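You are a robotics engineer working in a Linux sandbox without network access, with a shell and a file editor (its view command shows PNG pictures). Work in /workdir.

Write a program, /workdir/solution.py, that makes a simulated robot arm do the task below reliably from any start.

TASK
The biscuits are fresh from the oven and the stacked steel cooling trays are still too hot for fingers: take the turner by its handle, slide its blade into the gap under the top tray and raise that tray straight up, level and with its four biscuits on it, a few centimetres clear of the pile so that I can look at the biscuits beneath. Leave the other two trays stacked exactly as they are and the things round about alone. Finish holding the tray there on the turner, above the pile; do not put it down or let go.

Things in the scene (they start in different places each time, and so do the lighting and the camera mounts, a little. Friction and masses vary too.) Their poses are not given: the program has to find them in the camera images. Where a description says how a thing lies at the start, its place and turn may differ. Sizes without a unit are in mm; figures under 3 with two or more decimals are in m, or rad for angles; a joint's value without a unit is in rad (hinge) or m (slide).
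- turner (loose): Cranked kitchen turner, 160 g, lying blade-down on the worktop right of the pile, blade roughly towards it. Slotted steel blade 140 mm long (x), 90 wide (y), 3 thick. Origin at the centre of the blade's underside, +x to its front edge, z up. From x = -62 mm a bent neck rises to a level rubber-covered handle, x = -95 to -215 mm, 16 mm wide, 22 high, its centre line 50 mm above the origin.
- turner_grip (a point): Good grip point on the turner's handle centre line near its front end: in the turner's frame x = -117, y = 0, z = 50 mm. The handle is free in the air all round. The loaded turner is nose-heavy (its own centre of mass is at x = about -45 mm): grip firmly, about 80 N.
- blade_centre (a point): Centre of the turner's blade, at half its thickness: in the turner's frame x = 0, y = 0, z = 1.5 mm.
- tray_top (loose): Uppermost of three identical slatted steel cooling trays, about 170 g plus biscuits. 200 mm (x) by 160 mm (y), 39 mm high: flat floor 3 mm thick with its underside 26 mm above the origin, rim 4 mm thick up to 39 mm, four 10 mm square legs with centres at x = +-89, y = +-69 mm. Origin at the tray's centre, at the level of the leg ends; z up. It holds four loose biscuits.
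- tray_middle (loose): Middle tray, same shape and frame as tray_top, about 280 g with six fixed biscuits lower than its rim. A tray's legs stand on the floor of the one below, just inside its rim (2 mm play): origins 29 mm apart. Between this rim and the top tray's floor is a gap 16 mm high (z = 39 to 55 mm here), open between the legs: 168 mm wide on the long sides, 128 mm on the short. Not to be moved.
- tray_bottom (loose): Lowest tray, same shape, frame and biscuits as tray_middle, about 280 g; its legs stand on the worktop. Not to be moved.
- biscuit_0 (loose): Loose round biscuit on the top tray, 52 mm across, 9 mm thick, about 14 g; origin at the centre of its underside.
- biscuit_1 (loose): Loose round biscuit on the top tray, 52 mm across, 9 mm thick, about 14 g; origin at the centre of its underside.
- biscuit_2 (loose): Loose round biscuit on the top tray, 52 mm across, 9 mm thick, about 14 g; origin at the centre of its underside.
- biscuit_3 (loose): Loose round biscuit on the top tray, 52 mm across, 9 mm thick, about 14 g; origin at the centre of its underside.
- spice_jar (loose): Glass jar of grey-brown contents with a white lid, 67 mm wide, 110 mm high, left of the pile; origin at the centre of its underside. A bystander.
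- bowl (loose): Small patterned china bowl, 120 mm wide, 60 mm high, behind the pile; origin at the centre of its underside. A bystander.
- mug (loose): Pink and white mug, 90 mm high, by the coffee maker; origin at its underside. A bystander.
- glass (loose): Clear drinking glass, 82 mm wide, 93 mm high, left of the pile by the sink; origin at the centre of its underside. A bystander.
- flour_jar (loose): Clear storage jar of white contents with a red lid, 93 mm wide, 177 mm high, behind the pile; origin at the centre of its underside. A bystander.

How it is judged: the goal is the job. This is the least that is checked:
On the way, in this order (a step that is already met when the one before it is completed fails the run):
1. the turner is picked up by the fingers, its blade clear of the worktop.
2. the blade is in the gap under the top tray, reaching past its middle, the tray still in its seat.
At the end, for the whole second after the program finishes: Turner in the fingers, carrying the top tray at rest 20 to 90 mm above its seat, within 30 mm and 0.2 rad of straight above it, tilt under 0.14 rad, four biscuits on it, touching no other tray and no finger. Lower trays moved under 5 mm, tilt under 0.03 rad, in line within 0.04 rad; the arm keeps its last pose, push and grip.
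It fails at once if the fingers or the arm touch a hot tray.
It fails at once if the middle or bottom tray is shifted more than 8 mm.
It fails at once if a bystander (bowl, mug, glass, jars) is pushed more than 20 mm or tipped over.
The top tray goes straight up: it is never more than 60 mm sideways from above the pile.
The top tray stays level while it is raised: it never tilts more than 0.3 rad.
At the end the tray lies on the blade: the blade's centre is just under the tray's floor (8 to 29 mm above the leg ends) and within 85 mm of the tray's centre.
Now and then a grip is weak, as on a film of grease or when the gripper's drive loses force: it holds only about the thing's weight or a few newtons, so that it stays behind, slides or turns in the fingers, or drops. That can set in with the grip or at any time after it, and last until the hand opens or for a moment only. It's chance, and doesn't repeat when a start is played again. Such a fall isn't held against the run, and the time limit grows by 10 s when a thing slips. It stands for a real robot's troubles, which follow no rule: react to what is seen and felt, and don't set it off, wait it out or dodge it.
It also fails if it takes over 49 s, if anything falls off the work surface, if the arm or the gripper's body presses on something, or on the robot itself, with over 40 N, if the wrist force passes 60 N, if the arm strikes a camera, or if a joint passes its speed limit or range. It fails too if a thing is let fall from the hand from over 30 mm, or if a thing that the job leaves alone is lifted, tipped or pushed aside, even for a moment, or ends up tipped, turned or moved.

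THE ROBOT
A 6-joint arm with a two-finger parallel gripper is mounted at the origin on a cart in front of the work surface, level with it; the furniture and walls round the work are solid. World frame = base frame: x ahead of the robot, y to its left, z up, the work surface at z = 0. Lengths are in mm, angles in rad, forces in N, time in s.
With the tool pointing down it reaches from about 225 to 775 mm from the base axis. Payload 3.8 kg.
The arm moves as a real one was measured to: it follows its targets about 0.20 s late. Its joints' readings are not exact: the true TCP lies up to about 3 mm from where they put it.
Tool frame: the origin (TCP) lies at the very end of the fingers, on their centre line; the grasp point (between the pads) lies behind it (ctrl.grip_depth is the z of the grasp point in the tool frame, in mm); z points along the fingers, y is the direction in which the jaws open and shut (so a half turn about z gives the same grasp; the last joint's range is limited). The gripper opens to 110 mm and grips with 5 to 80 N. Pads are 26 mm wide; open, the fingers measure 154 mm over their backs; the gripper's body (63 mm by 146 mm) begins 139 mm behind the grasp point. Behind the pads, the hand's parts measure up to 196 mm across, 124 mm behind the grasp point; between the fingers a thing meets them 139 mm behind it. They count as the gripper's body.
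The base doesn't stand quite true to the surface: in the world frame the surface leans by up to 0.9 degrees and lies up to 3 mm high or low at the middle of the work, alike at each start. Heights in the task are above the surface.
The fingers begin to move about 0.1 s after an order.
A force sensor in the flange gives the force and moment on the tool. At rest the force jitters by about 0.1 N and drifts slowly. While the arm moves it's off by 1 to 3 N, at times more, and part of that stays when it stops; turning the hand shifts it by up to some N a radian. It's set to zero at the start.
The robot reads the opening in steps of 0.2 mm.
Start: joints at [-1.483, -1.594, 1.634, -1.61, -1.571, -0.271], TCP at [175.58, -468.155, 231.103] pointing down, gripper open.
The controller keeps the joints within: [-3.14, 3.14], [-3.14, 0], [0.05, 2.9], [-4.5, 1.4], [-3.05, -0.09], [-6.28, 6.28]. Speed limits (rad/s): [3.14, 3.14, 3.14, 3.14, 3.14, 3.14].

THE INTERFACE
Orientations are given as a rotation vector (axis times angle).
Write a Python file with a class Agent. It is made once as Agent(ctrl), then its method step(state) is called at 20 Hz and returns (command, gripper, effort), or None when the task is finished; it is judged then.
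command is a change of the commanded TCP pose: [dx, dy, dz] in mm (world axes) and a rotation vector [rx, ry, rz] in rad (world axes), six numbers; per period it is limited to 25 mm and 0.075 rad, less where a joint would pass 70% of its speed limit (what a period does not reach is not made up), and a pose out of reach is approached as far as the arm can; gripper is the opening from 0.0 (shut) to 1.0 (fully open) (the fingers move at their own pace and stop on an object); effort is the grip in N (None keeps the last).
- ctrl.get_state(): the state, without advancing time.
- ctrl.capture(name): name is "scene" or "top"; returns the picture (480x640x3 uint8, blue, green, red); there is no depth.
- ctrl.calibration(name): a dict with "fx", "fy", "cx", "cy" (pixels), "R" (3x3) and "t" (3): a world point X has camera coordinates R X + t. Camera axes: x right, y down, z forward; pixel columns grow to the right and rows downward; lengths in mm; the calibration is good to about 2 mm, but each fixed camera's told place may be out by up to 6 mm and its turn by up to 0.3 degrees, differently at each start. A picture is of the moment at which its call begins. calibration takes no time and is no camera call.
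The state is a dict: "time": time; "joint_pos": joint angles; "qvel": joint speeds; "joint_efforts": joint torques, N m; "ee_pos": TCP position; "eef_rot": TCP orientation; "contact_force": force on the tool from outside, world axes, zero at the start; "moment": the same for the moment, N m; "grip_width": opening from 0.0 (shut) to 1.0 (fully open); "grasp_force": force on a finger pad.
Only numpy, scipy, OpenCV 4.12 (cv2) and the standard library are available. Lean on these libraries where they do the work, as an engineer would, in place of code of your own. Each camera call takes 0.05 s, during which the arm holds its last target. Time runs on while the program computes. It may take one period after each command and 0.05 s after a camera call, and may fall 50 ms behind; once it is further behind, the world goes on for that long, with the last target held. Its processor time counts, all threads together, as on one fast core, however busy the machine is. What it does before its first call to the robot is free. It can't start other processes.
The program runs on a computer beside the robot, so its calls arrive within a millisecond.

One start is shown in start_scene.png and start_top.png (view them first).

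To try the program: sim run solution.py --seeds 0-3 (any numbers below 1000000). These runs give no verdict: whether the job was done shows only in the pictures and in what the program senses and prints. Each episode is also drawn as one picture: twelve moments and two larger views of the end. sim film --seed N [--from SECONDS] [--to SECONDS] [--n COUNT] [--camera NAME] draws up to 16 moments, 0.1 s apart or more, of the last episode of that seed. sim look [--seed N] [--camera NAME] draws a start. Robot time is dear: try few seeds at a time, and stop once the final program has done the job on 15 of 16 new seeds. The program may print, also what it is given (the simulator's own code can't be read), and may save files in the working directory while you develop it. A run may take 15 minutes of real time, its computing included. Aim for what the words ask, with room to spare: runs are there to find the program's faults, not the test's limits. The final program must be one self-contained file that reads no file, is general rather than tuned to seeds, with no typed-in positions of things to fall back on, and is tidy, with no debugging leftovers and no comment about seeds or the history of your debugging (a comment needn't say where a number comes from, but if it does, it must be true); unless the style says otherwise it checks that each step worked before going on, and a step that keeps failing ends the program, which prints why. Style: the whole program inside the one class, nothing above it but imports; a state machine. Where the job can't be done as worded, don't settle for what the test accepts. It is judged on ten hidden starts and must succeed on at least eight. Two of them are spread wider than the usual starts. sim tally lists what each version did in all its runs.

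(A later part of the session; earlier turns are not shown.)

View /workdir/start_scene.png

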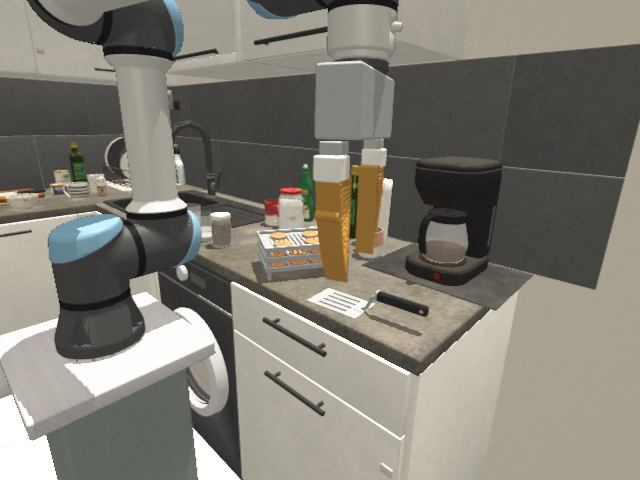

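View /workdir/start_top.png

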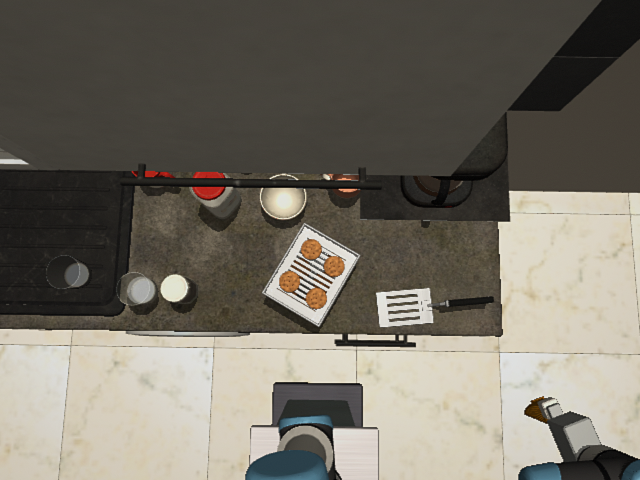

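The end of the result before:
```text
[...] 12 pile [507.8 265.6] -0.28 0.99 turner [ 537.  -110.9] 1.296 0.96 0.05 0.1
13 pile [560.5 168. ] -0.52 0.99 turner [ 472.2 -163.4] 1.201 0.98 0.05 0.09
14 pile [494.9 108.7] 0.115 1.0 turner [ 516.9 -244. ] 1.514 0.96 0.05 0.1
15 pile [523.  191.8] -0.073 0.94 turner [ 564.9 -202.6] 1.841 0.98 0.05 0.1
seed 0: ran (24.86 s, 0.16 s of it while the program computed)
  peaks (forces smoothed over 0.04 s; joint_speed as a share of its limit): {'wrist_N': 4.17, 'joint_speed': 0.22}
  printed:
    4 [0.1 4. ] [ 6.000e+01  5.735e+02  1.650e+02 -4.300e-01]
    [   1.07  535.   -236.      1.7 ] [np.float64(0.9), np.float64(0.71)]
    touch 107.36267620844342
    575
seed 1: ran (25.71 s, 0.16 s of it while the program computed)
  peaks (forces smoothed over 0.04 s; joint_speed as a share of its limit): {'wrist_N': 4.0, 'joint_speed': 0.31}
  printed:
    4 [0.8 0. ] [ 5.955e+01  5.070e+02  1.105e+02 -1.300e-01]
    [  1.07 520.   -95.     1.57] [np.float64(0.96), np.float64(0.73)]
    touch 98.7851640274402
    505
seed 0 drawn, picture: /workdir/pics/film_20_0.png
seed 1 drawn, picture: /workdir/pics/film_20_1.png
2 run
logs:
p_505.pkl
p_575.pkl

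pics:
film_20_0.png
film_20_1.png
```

View /workdir/pics/film_20_0.png

```bash
cd /workdir; python3 -c "import matplotlib" ; cat > show.py <<'E'
import pickle,sys,numpy as np,cv2
from scipy.spatial.transform import Rotation as R
np.set_printoptions(suppress=True,linewidth=200,precision=3)
log,pics,P,T=pickle.load(open(sys.argv[1],'rb'))
for i,(tag,st,c) in enumerate(log):
    if i%int(sys.argv[2]): continue
    M=R.from_rotvec(st['eef_rot']).as_matrix()
    print('%5.2f %-6s'%(st['time'],tag),st['ee_pos'].round(1),(st['ee_pos']-c[:3,3]).round(1),'F',(M.T@st['contact_force']).round(2),'M',(M.T@st['moment']).round(3),'%.1f %.1f'%(st['grip_width']*110,st['grasp_force']))
f=lambda im,sl:cv2.resize(im[sl],None,fx=2,fy=2,interpolation=cv2.INTER_CUBIC)
cv2.imwrite('a.png',np.vstack([np.hstack([f(p[2][0],np.s_[180:360,190:530]),f(p[3][0],np.s_[150:330,180:520])]) for p in pics[2:8]]))
E
python3 show.py logs/p_575.pkl 3
```

View /workdir/a.png

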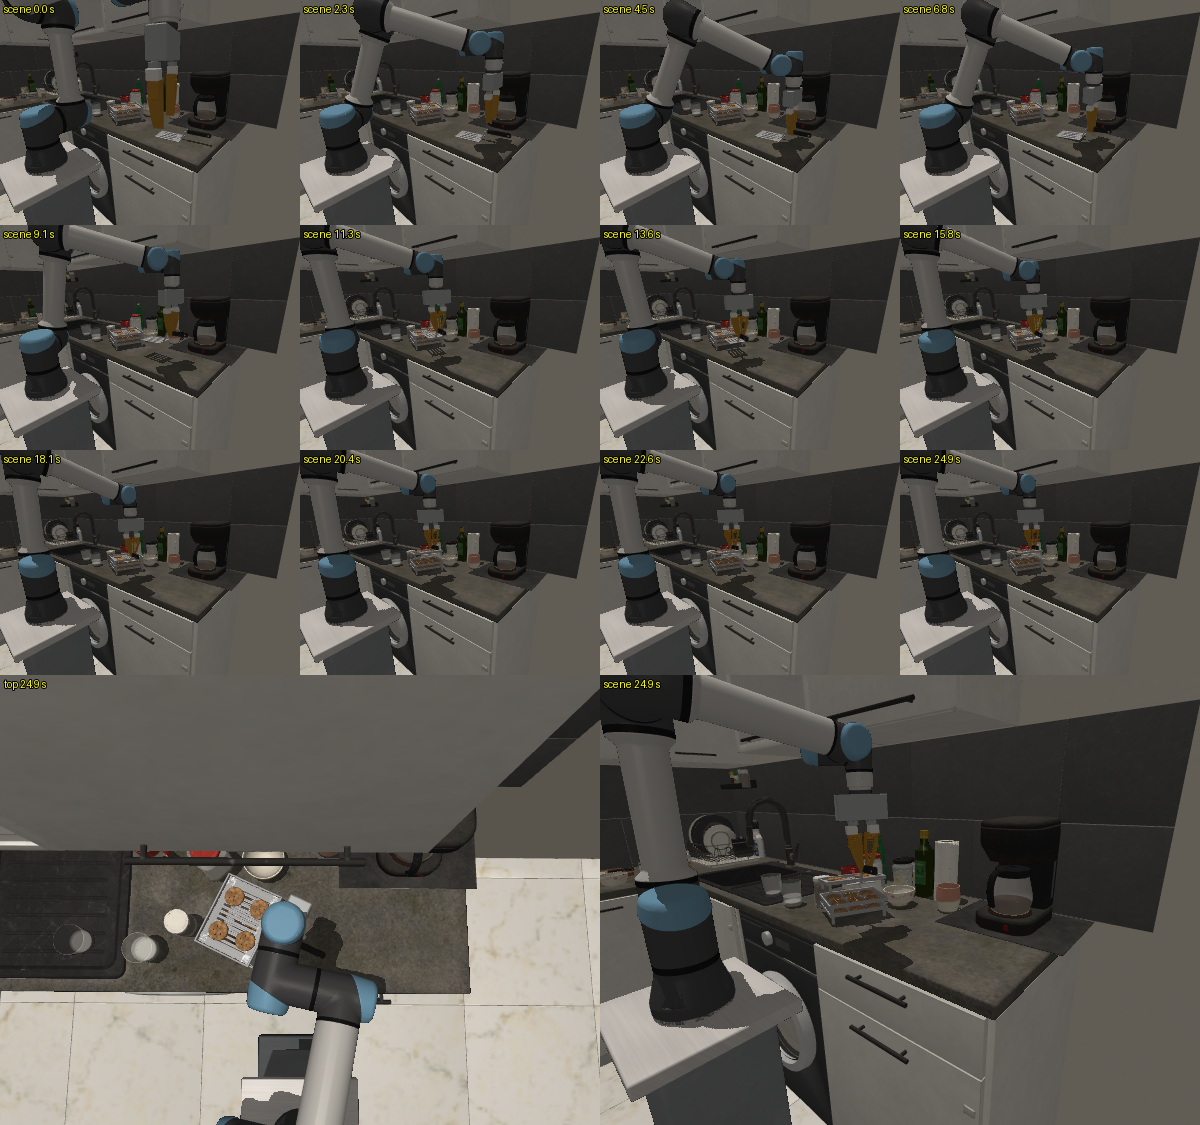

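```text
 0.00        [ 175.6 -468.2  231.1] [0. 0. 0.] F [0. 0. 0.] M [-0.001 -0.    -0.001] 110.1 0.0
 0.46 app    [ 176. -468.  231.] [-5.6 -1.8  1.9] F [-0.28 -0.8  -0.15] M [ 0.087 -0.01   0.004] 101.0 0.0
 0.61 app    [ 181.3 -466.5  229.1] [-17.1  -5.4   5.9] F [ 0.28 -1.29 -0.08] M [ 0.115 -0.007 -0.001] 63.1 0.0
 0.76 app    [ 195.6 -462.2  224.2] [-28.6  -9.    9.9] F [-0.12 -3.36 -0.63] M [ 0.133  0.024 -0.002] 60.2 0.0
 0.91 app    [ 218.7 -455.3  216.2] [-38.2 -12.2  13.2] F [-0.45 -1.53  1.25] M [ 0.113  0.005 -0.004] 60.0 0.0
 1.06 app    [ 249.2 -446.2  205.8] [-45.5 -14.8  15.8] F [ 1.21 -0.77  0.03] M [0.084 0.024 0.014] 60.0 0.0
 1.21 app    [ 285.3 -435.4  193.4] [-50.4 -16.5  17.6] F [0.95 1.15 0.65] M [ 0.046 -0.012 -0.009] 60.0 0.0
 1.36 app    [ 325.  -423.3  179.7] [-52.9 -17.5  18.5] F [2.7  0.09 1.48] M [0.051 0.011 0.002] 60.0 0.0
 1.51 app    [ 366.5 -410.7  165.5] [-53.  -17.6  18.6] F [0.32 1.21 0.84] M [ 0.002 -0.002  0.006] 60.0 0.0
 1.66 app    [ 407.9 -397.9  151.2] [-50.7 -16.9  17.8] F [ 0.38  0.66 -0.12] M [-0.024  0.022  0.003] 60.0 0.0
 1.81 app    [ 447.3 -385.6  137.6] [-45.9 -15.3  16.2] F [0.47 0.1  1.2 ] M [-0.055 -0.011 -0.006] 60.0 0.0
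 1.96 app    [ 482.8 -374.4  125.3] [-38.7 -12.8  13.7] F [-1.21  1.51  0.64] M [-0.075  0.021  0.007] 60.0 0.0
 2.11 app    [ 512.4 -365.   115. ] [-29.   -9.5  10.2] F [0.45 0.84 0.59] M [-0.105  0.01  -0.009] 60.0 0.0
 2.26 app    [ 534.3 -357.9  107.3] [-17.   -5.5   5.9] F [ 0.33  1.01 -0.43] M [-0.087 -0.001 -0.009] 60.0 0.0
 2.41 down   [ 546.7 -353.9  102.9] [-5.3 -1.7  3.8] F [-0.08  1.08  1.11] M [-0.102  0.02  -0.006] 60.0 0.0
 2.56 down   [ 550.8 -352.6   99.4] [-1.2 -0.4  9.2] F [-0.31  0.82 -0.61] M [-0.051 -0.006  0.004] 60.0 0.0
 2.71 down   [ 551.8 -352.4   91.7] [-0.2 -0.2 15.3] F [0.12 0.49 0.62] M [-0.025 -0.017  0.002] 60.0 0.0
 2.86 down   [ 552.  -352.3   79.6] [ 0.1 -0.1 18.7] F [-0.62  0.19 -0.5 ] M [-0.003 -0.017  0.   ] 60.0 0.0
 3.01 down   [ 552.1 -352.3   64.9] [ 0.1 -0.1 18.7] F [-0.96 -0.83  0.08] M [-0.003 -0.004 -0.007] 60.0 0.0
 3.16 down   [ 552.1 -352.3   50.5] [ 0.1 -0.1 15.1] F [-0.6   0.19  1.05] M [ 0.002 -0.023  0.005] 60.0 0.0
 3.31 down   [ 552.  -352.2   39. ] [-0.   0.   7.9] F [-0.85  0.86  0.9 ] M [-0.005 -0.021  0.007] 60.0 0.0
 3.46 down   [ 551.9 -352.1   33.2] [-0.1  0.1  2.1] F [ 0.42 -0.09 -0.26] M [ 0.007  0.005 -0.003] 60.0 0.0
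 3.61 down   [ 552.  -352.2   31.6] [-0.   0.   0.5] F [ 0.55 -0.25  0.53] M [0.019 0.016 0.007] 60.0 0.0
 3.76 down   [ 552.  -352.2   31.2] [-0.   0.   0.1] F [ 0.3  -0.03  0.36] M [0.004 0.013 0.004] 60.0 0.0
 3.91 down   [ 552.  -352.2   31.1] [-0. -0.  0.] F [0.35 0.18 0.42] M [ 0.014 -0.004 -0.002] 60.0 0.0
 4.16 close  [ 552.  -352.2   31.1] [ 0. -0.  0.] F [-0.09 -0.15  0.14] M [0.013 0.01  0.003] 51.0 0.0
 4.31 close  [ 552.1 -352.2   31.1] [ 0.1 -0.   0. ] F [-0.18  0.43  0.38] M [-0.13  -0.014 -0.007] 13.2 79.8
 4.46 close  [ 552.1 -352.2   31.2] [ 0.1 -0.   0.1] F [ 0.13 -0.38  0.29] M [ 0.146  0.016 -0.051] 12.1 80.9
 4.61 close  [ 552.  -352.2   31.1] [-0.  0. -0.] F [ 0.16 -0.21  0.42] M [ 0.05   0.022 -0.024] 14.5 17.8
 4.76 close  [ 552.  -352.2   31.1] [-0.  0. -0.] F [ 0.1  -0.03  0.66] M [ 0.039  0.022 -0.036] 14.5 17.7
 4.91 close  [ 552.  -352.2   31.1] [-0.  0. -0.] F [0.01 0.21 0.65] M [ 0.055  0.016 -0.014] 14.5 17.7
 5.06 close  [ 552.  -352.2   31.1] [-0.  0. -0.] F [ 0.14 -0.04  0.65] M [ 0.045  0.006 -0.013] 14.5 17.7
 5.21 close  [ 552.  -352.2   31.1] [-0.  0. -0.] F [ 0.08 -0.05  0.57] M [ 0.041  0.023 -0.018] 14.5 17.7
 5.36 close  [ 552.  -352.2   31.1] [-0.  0. -0.] F [ 0.13 -0.09  0.14] M [ 0.042  0.022 -0.022] 14.5 17.7
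 5.51 close  [ 552.  -352.2   31.1] [-0.  0. -0.] F [ 0.07 -0.08  0.32] M [ 0.039  0.018 -0.026] 14.5 17.7
 5.76 lift   [ 551.9 -352.2   31.2] [-0.   0.  -2.2] F [-0.18  0.28  1.46] M [-0.022 -0.01  -0.003] 14.5 17.7
 5.91 lift   [ 551.9 -352.1   33.1] [-0.1  0.1 -5.5] F [-0.24  0.68  1.6 ] M [-0.031  0.015 -0.01 ] 14.5 17.7
 6.06 lift   [ 551.9 -352.1   37.3] [-0.1  0.1 -6.4] F [0.43 0.91 1.98] M [-0.034  0.035 -0.007] 14.5 17.7
 6.21 lift   [ 552.  -352.1   42.1] [-0.   0.1 -4. ] F [-0.56  0.67  1.68] M [-0.05  -0.002 -0.011] 14.5 17.7
 6.36 lift   [ 552.  -352.2   44.9] [-0.   0.  -1.2] F [0.04 1.02 2.15] M [-0.033 -0.05   0.008] 11.6 80.0
 6.51 lift   [ 551.9 -352.2   45.7] [-0.   0.  -0.4] F [-0.14  0.46  2.04] M [-0.027 -0.096  0.019] 11.6 80.0
 6.66 lift   [ 551.9 -352.1   45.9] [-0.1  0.1 -0.2] F [0.23 0.87 1.98] M [-0.039 -0.089  0.009] 11.6 80.0
 6.81 lift   [ 551.9 -352.1   45.9] [-0.1  0.1 -0.2] F [-0.08  0.9   2.24] M [-0.027 -0.101 -0.007] 11.6 80.0
 6.96 lift   [ 551.9 -352.2   45.9] [-0.1  0.  -0.2] F [0.28 0.74 2.3 ] M [-0.038 -0.094  0.012] 11.6 80.0
 7.21 lift2  [ 551.9 -352.1   46. ] [-0.1  0.1 -2.8] F [0.31 0.61 2.35] M [-0.04  -0.094  0.007] 11.6 80.0
 7.36 lift2  [ 551.8 -352.1   48.8] [ -0.2   0.1 -12.5] F [-0.38  0.82  2.8 ] M [-0.033 -0.131  0.009] 11.6 80.0
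 7.51 lift2  [ 551.9 -352.1   58.9] [ -0.1   0.1 -21.3] F [0.95 0.83 2.9 ] M [-0.042 -0.089  0.009] 11.6 80.0
 7.66 lift2  [ 552.  -352.2   75.7] [ -0.   -0.  -26.1] F [-0.3   0.4   2.74] M [-0.042 -0.122  0.005] 11.6 80.0
 7.81 lift2  [ 552.1 -352.3   96. ] [  0.1  -0.1 -26.1] F [0.1  1.5  2.74] M [-0.028 -0.144 -0.003] 11.6 80.0
 7.96 lift2  [ 552.2 -352.4  116. ] [  0.2  -0.2 -21.2] F [-0.01 -0.22  1.95] M [ 0.003 -0.114  0.004] 11.6 80.0
 8.11 lift2  [ 552.2 -352.4  131.9] [  0.2  -0.2 -11.2] F [-0.04  0.87  1.19] M [-0.05  -0.106  0.014] 11.6 80.0
 8.26 carry  [ 552. -352.  140.] [ 1.4 -4.4 -3.1] F [-1.01  0.8   1.51] M [-0.003 -0.18   0.006] 11.6 80.0
 8.41 carry  [ 550.6 -347.9  142.2] [  3.8 -13.   -0.9] F [-1.02  0.18  1.58] M [-0.015 -0.228 -0.004] 11.6 80.0
 8.56 carry  [ 547.4 -337.1  142.8] [  6.4 -21.6  -0.3] F [-1.25  0.6   1.61] M [-0.01  -0.213  0.008] 11.6 80.0
 8.71 carry  [ 542.3 -319.6  143. ] [  8.7 -28.9  -0.1] F [-2.26  1.1   0.63] M [-0.039 -0.203 -0.014] 11.6 80.0
 8.86 carry  [ 535.5 -296.5  143.1] [ 10.5 -34.4  -0. ] F [-1.16  0.58  3.1 ] M [-0.052 -0.194 -0.004] 11.6 80.0
 9.01 carry  [ 527.5 -269.2  143.2] [ 11.7 -38.    0.1] F [-1.44  1.22  0.69] M [-0.022 -0.199 -0.002] 11.6 80.0
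 9.16 carry  [ 518.6 -239.1  143.2] [ 12.3 -39.8   0.1] F [-0.56  2.66  1.43] M [-0.071 -0.141 -0.002] 11.6 80.0
 9.31 carry  [ 509.2 -207.6  143.3] [ 12.4 -39.8   0.2] F [-2.19  1.89  2.78] M [-0.058 -0.149 -0.011] 11.6 80.0
 9.46 carry  [ 499.9 -176.3  143.3] [ 11.9 -38.    0.2] F [-1.9   2.74  0.81] M [-0.085 -0.146 -0.005] 11.6 80.0
 9.61 carry  [ 490.9 -146.5  143.2] [ 10.8 -34.4   0.1] F [-1.18  4.9  -0.17] M [-0.072 -0.133 -0.004] 11.6 80.0
 9.76 carry  [ 482.8 -119.7  143.2] [  9.1 -28.9   0.1] F [-0.51  3.57  1.66] M [-0.053 -0.098 -0.004] 11.6 80.0
 9.91 carry  [476.  -97.4 143.1] [  6.8 -21.7   0. ] F [0.09 2.39 1.96] M [-0.058 -0.087 -0.01 ] 11.6 80.0
10.06 carry  [470.9 -80.9 143.1] [  3.9 -12.7  -0. ] F [1.51 3.03 1.33] M [-0.044 -0.03   0.01 ] 11.6 80.0
10.21 carry  [468.1 -71.6 143.1] [ 1.2 -3.9 -0. ] F [-0.6   2.46  2.38] M [-0.054 -0.079 -0.009] 11.6 80.0
10.36 carry  [467.1 -68.6 143. ] [ 0.2 -0.9 -0.1] F [-1.43  3.97  1.43] M [-0.113 -0.138  0.002] 11.6 80.0
10.51 carry  [466.8 -67.9 143. ] [-0.  -0.2 -0.1] F [-0.45  3.56  1.67] M [-0.11  -0.13   0.008] 11.6 80.0
10.66 carry  [466.8 -67.7 143. ] [-0.1 -0.  -0.1] F [-0.66  4.03  1.62] M [-0.119 -0.148  0.005] 11.6 80.0
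10.81 carry  [466.8 -67.7 143. ] [-0.1  0.  -0.1] F [-0.64  3.58  1.44] M [-0.102 -0.139  0.014] 11.6 80.0
11.06 tap    [466.8 -67.7 143. ] [-0.1  0.   0.4] F [-0.79  3.85  1.61] M [-0.113 -0.133  0.004] 11.6 80.0
11.21 tap    [466.8 -67.7 142.5] [-0.1  0.   1.4] F [-0.49  3.19  1.88] M [-0.094 -0.136  0.011] 11.6 80.0
11.36 tap    [466.8 -67.7 141.3] [-0.1  0.   1.7] F [-1.11  2.65  1.57] M [-0.061 -0.096 -0.01 ] 11.6 80.0
11.51 tap    [466.8 -67.7 139.9] [-0.1  0.   1.8] F [-0.69  3.1   1.66] M [-0.061 -0.04  -0.002] 11.6 80.0
11.66 tap    [466.8 -67.7 138.5] [-0.   0.   1.9] F [-0.78  3.24 -0.07] M [-0.048  0.011 -0.01 ] 11.6 80.0
11.81 untap  [466.8 -67.6 137.3] [-0.  0. -1.] F [-0.59  3.65  0.37] M [-0.078  0.037  0.004] 11.6 80.0
11.96 untap  [466.8 -67.6 138.2] [-0.   0.1 -3.5] F [0.36 4.48 1.21] M [-0.086  0.165  0.019] 11.6 80.0
12.11 untap  [466.8 -67.6 140.8] [-0.1  0.  -3.4] F [-0.24  3.85  1.42] M [-0.088 -0.007  0.016] 11.6 80.0
12.26 untap  [466.8 -67.8 143.2] [ 0.9  1.9 -1.3] F [0.26 2.9  2.18] M [-0.101 -0.129  0.022] 11.6 80.0
12.41 untap  [465.8 -69.8 144.1] [ 3.7  8.1 -0.4] F [0.26 2.09 2.46] M [-0.091 -0.057  0.002] 11.6 80.0
12.56 untap  [462.7 -76.4 144.3] [ 5.3 11.4 -0.2] F [1.22 2.84 1.92] M [-0.103 -0.075  0.02 ] 11.6 80.0
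12.71 untap  [458.6 -85.1 144.3] [ 4.3  9.2 -0.1] F [-0.61  3.59  1.47] M [-0.106 -0.15   0.029] 11.6 80.0
12.86 pre    [455.5 -91.7 144.3] [1.4 3.1 1.4] F [-0.78  3.5   1.83] M [-0.126 -0.21   0.006] 11.6 80.0
13.01 pre    [454.4 -94.1 142.7] [0.3 0.7 6.4] F [-0.76  4.45  0.94] M [-0.131 -0.151  0.014] 11.6 80.0
13.16 pre    [454.1 -94.7 137.4] [0.  0.2 9.9] F [-0.16  3.76  0.91] M [-0.112 -0.13   0.001] 11.6 80.0
13.31 pre    [454.  -94.8 129.5] [-0.   0.   9.8] F [-1.18  3.36  1.92] M [-0.085 -0.173  0.005] 11.6 80.0
13.46 pre    [454.  -94.8 122.1] [-0.1  0.   5.6] F [-0.13  2.1   1.17] M [-0.068 -0.129 -0.003] 11.6 80.0
13.61 pre    [453.9 -94.8 117.9] [-0.2  0.   1.4] F [-0.38  3.42  1.73] M [-0.109 -0.143 -0.007] 11.6 80.0
13.76 pre    [453.9 -94.8 116.7] [-0.1  0.   0.2] F [-0.67  3.86  1.92] M [-0.131 -0.141  0.009] 11.6 80.0
13.91 pre    [454.  -94.8 116.4] [-0.1  0.  -0. ] F [-0.52  3.59  1.31] M [-0.112 -0.136  0.014] 11.6 80.0
14.06 pre    [454.  -94.8 116.4] [-0.1  0.  -0.1] F [-0.42  3.39  1.47] M [-0.111 -0.145  0.014] 11.6 80.0
14.31 ins    [454.  -94.7 116.3] [-0.7 -1.1 -0.1] F [-0.61  3.43  1.44] M [-0.11  -0.171  0.012] 11.6 80.0
14.46 ins    [454.5 -93.6 116.3] [-1.8 -3.7 -0.1] F [-1.27  3.77  1.84] M [-0.107 -0.186  0.004] 11.6 80.0
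14.61 ins    [456.  -90.5 116.3] [-3.  -6.2 -0.1] F [-1.56  3.83  1.77] M [-0.126 -0.185  0.007] 11.6 80.0
14.76 ins    [458.4 -85.5 116.3] [-4.1 -8.5 -0.1] F [-1.09  3.35  2.21] M [-0.11  -0.183  0.007] 11.6 80.0
14.91 ins    [461.6 -78.7 116.3] [ -5.  -10.4  -0.1] F [-1.99  3.29  2.61] M [-0.128 -0.187  0.005] 11.6 80.0
15.06 ins    [465.5 -70.4 116.4] [ -5.7 -12.   -0.1] F [-1.21  2.8   1.09] M [-0.102 -0.194 -0.003] 11.6 80.0
15.21 ins    [470.  -61.  116.3] [ -6.2 -13.1  -0.1] F [-1.63  3.32  1.03] M [-0.107 -0.178 -0.009] 11.6 80.0
15.36 ins    [474.8 -50.7 116.4] [ -6.5 -13.8  -0.1] F [-1.47  3.87  2.74] M [-0.106 -0.161  0.004] 11.6 80.0
15.51 ins    [479.9 -40.  116.3] [ -6.6 -14.   -0.1] F [-1.31  3.35  1.89] M [-0.094 -0.17   0.001] 11.6 80.0
15.66 ins    [485.1 -29.  116.3] [ -6.6 -13.9  -0.1] F [-0.21  5.32  2.99] M [-0.139 -0.128  0.021] 11.6 80.0
15.81 ins    [490.2 -18.2 116.3] [ -6.3 -13.4  -0.1] F [-1.    3.1   1.77] M [-0.096 -0.149 -0.004] 11.6 80.0
15.96 ins    [495.1  -7.8 116.3] [ -5.9 -12.5  -0.1] F [-0.01  3.37  2.11] M [-0.098 -0.126  0.012] 11.6 80.0
16.11 ins    [499.6   1.9 116.4] [ -5.3 -11.1  -0.1] F [-0.85  3.17  1.37] M [-0.1   -0.146  0.006] 11.6 80.0
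16.26 ins    [503.6  10.4 116.3] [-4.5 -9.4 -0.1] F [-1.1   3.34  1.59] M [-0.074 -0.132 -0.013] 11.6 80.0
16.41 ins    [507.   17.6 116.3] [-3.5 -7.2 -0.1] F [-1.29  3.08  1.92] M [-0.111 -0.127  0.007] 11.6 80.0
16.56 ins    [509.5  23.  116.3] [-2.3 -4.6 -0.1] F [-0.66  3.5   2.2 ] M [-0.115 -0.115  0.004] 11.6 80.0
16.71 ins    [511.1  26.4 116.3] [-0.9 -1.8 -0.1] F [0.02 2.62 2.09] M [-0.086 -0.116  0.013] 11.6 80.0
16.86 ins    [511.7  27.8 116.3] [-0.3 -0.4 -0.1] F [-0.56  3.4   2.18] M [-0.108 -0.134  0.002] 11.6 80.0
17.01 ins    [511.9  28.1 116.3] [-0.2 -0.1 -0.2] F [-1.05  3.8   2.23] M [-0.118 -0.163  0.007] 11.6 80.0
17.16 ins    [511.9  28.2 116.3] [-0.1 -0.  -0.1] F [-0.96  3.45  1.93] M [-0.12  -0.151  0.008] 11.6 80.0
17.41 raise  [511.9  28.2 116.3] [-0.1 -0.  -0.2] F [-0.79  3.8   2.27] M [-0.106 -0.15  -0.   ] 11.6 80.0
17.56 raise  [511.9  28.2 116.4] [-0.1 -0.  -0.8] F [-1.26  3.4   2.59] M [-0.124 -0.181 -0.003] 11.6 80.0
17.71 raise  [511.9  28.2 116.9] [-0.1 -0.  -1.6] F [-1.25  2.85  2.65] M [-0.11  -0.166  0.003] 11.6 80.0
17.86 raise  [511.9  28.2 118.1] [-0.1 -0.  -2.4] F [0.01 2.8  2.83] M [-0.092 -0.132  0.009] 11.6 80.0
18.01 raise  [511.8  28.2 119.8] [-0.2  0.  -3.2] F [-0.25  3.41  3.32] M [-0.1   -0.179  0.002] 11.6 80.0
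18.16 raise  [511.8  28.2 122.1] [-0.2  0.  -3.8] F [-0.07  3.53  3.77] M [-0.084 -0.161 -0.004] 11.6 80.0
18.31 raise  [511.8  28.2 124.9] [-0.2  0.  -4.3] F [-1.03  3.89  3.45] M [-0.101 -0.184 -0.015] 11.6 80.0
18.46 raise  [511.8  28.2 128.2] [-0.2  0.  -4.8] F [-0.85  3.72  2.95] M [-0.067 -0.169  0.   ] 11.6 80.0
18.61 raise  [511.8  28.2 131.7] [-0.2  0.  -5.1] F [-0.29  3.04  3.63] M [-0.067 -0.173 -0.011] 11.6 80.0
18.76 raise  [511.8  28.2 135.5] [-0.2  0.  -5.3] F [-0.34  2.82  3.81] M [-0.019 -0.268 -0.003] 11.6 80.0
18.91 raise  [511.8  28.2 139.4] [-0.3 -0.  -5.5] F [-0.55  4.82  4.62] M [-0.141 -0.423  0.011] 11.6 80.0
19.06 raise  [511.7  28.1 143.3] [-0.3 -0.1 -5.5] F [-1.    4.19  4.88] M [-0.161 -0.521  0.011] 11.6 80.0
19.21 raise  [511.7  28.1 147.3] [-0.3 -0.1 -5.4] F [0.02 2.93 4.65] M [-0.122 -0.491  0.022] 11.6 80.0
19.36 raise  [511.7  28.1 151.3] [-0.3 -0.1 -5.2] F [-1.63  2.69  6.39] M [-0.125 -0.513 -0.   ] 11.6 80.0
19.51 raise  [511.8  28.1 155. ] [-0.3 -0.1 -4.9] F [-0.35  3.78  4.65] M [-0.13  -0.469  0.019] 11.6 80.0
19.66 raise  [511.8  28.1 158.5] [-0.3 -0.1 -4.5] F [0.73 2.64 4.09] M [-0.102 -0.463  0.003] 11.6 80.0
19.81 raise  [511.8  28.1 161.7] [-0.3 -0.1 -4. ] F [-0.41  3.65  4.69] M [-0.123 -0.497  0.002] 11.6 80.0
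19.96 raise  [511.8  28.1 164.5] [-0.3 -0.1 -3.4] F [-0.4   3.23  3.99] M [-0.115 -0.474  0.014] 11.6 80.0
20.11 raise  [511.8  28.1 166.8] [-0.3 -0.1 -2.6] F [-0.09  3.8   4.34] M [-0.123 -0.476  0.021] 11.6 80.0
20.26 raise  [511.8  28.1 168.5] [-0.3 -0.1 -1.8] F [-0.07  3.46  4.74] M [-0.128 -0.486 -0.   ] 11.6 80.0
20.41 raise  [511.8  28.1 169.5] [-0.3 -0.1 -0.9] F [-0.45  3.27  4.63] M [-0.13  -0.507  0.004] 11.6 80.0
20.56 raise  [511.8  28.1 170. ] [-0.3 -0.1 -0.5] F [-0.47  4.16  4.9 ] M [-0.146 -0.497  0.017] 11.6 80.0
20.71 raise  [511.8  28.1 170.1] [-0.3 -0.1 -0.4] F [-0.1   4.09  5.19] M [-0.166 -0.481  0.017] 11.6 80.0
20.86 raise  [511.8  28.1 170.1] [-0.3 -0.1 -0.4] F [-0.43  4.26  4.79] M [-0.162 -0.489  0.005] 11.6 80.0
21.01 raise  [511.7  28.1 170.1] [-0.3 -0.1 -0.4] F [-0.35  3.94  4.99] M [-0.156 -0.497  0.024] 11.6 80.0
21.16 raise  [511.7  28.1 170.1] [-0.3 -0.1 -0.4] F [-0.47  4.13  5.04] M [-0.146 -0.482  0.008] 11.6 80.0
21.31 raise  [511.7  28.1 170.1] [-0.3 -0.1 -0.4] F [-0.49  3.97  5.18] M [-0.148 -0.485  0.02 ] 11.6 80.0
21.56 hold   [511.8  28.1 170.1] [-0.3 -0.1 -0.4] F [-0.28  4.08  4.75] M [-0.148 -0.485  0.004] 11.6 80.0
21.71 hold   [511.8  28.1 170.1] [-0.3 -0.1 -0.4] F [-0.26  4.04  5.06] M [-0.146 -0.48   0.008] 11.6 80.0
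21.86 hold   [511.7  28.1 170.1] [-0.3 -0.1 -0.4] F [-0.53  4.18  4.95] M [-0.16  -0.486  0.017] 11.6 80.0
22.01 hold   [511.7  28.1 170.1] [-0.3 -0.1 -0.4] F [-0.23  4.07  4.83] M [-0.156 -0.487  0.011] 11.6 80.0
22.16 hold   [511.7  28.1 170.1] [-0.3 -0.1 -0.4] F [-0.21  3.94  4.83] M [-0.159 -0.478  0.025] 11.6 80.0
22.31 hold   [511.7  28.1 170.1] [-0.3 -0.1 -0.4] F [-0.33  4.05  5.01] M [-0.143 -0.488  0.012] 11.6 80.0
22.46 hold   [511.8  28.1 170.1] [-0.3 -0.1 -0.4] F [-0.04  4.06  5.02] M [-0.154 -0.483  0.028] 11.6 80.0
22.61 hold   [511.7  28.1 170.1] [-0.3 -0.1 -0.4] F [-0.26  3.81  4.89] M [-0.156 -0.485  0.007] 11.6 80.0
22.76 hold   [511.7  28.1 170.1] [-0.3 -0.1 -0.4] F [-0.27  3.66  4.77] M [-0.153 -0.484  0.025] 11.6 80.0
22.91 hold   [511.8  28.1 170.1] [-0.3 -0.1 -0.4] F [-0.1   3.83  4.99] M [-0.165 -0.477  0.008] 11.6 80.0
23.06 hold   [511.7  28.1 170.1] [-0.3 -0.1 -0.4] F [-0.39  4.01  4.91] M [-0.149 -0.487 -0.003] 11.6 80.0
23.21 hold   [511.7  28.1 170.1] [-0.3 -0.1 -0.4] F [-0.21  4.14  5.  ] M [-0.144 -0.491  0.022] 11.6 80.0
23.36 hold   [511.7  28.1 170.1] [-0.3 -0.1 -0.4] F [-0.26  4.17  4.78] M [-0.154 -0.49   0.001] 11.6 80.0
Traceback (most recent call last):
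  File "<string>", line 1, in <module>
    import matplotlib
ModuleNotFoundError: No module named 'matplotlib'
```

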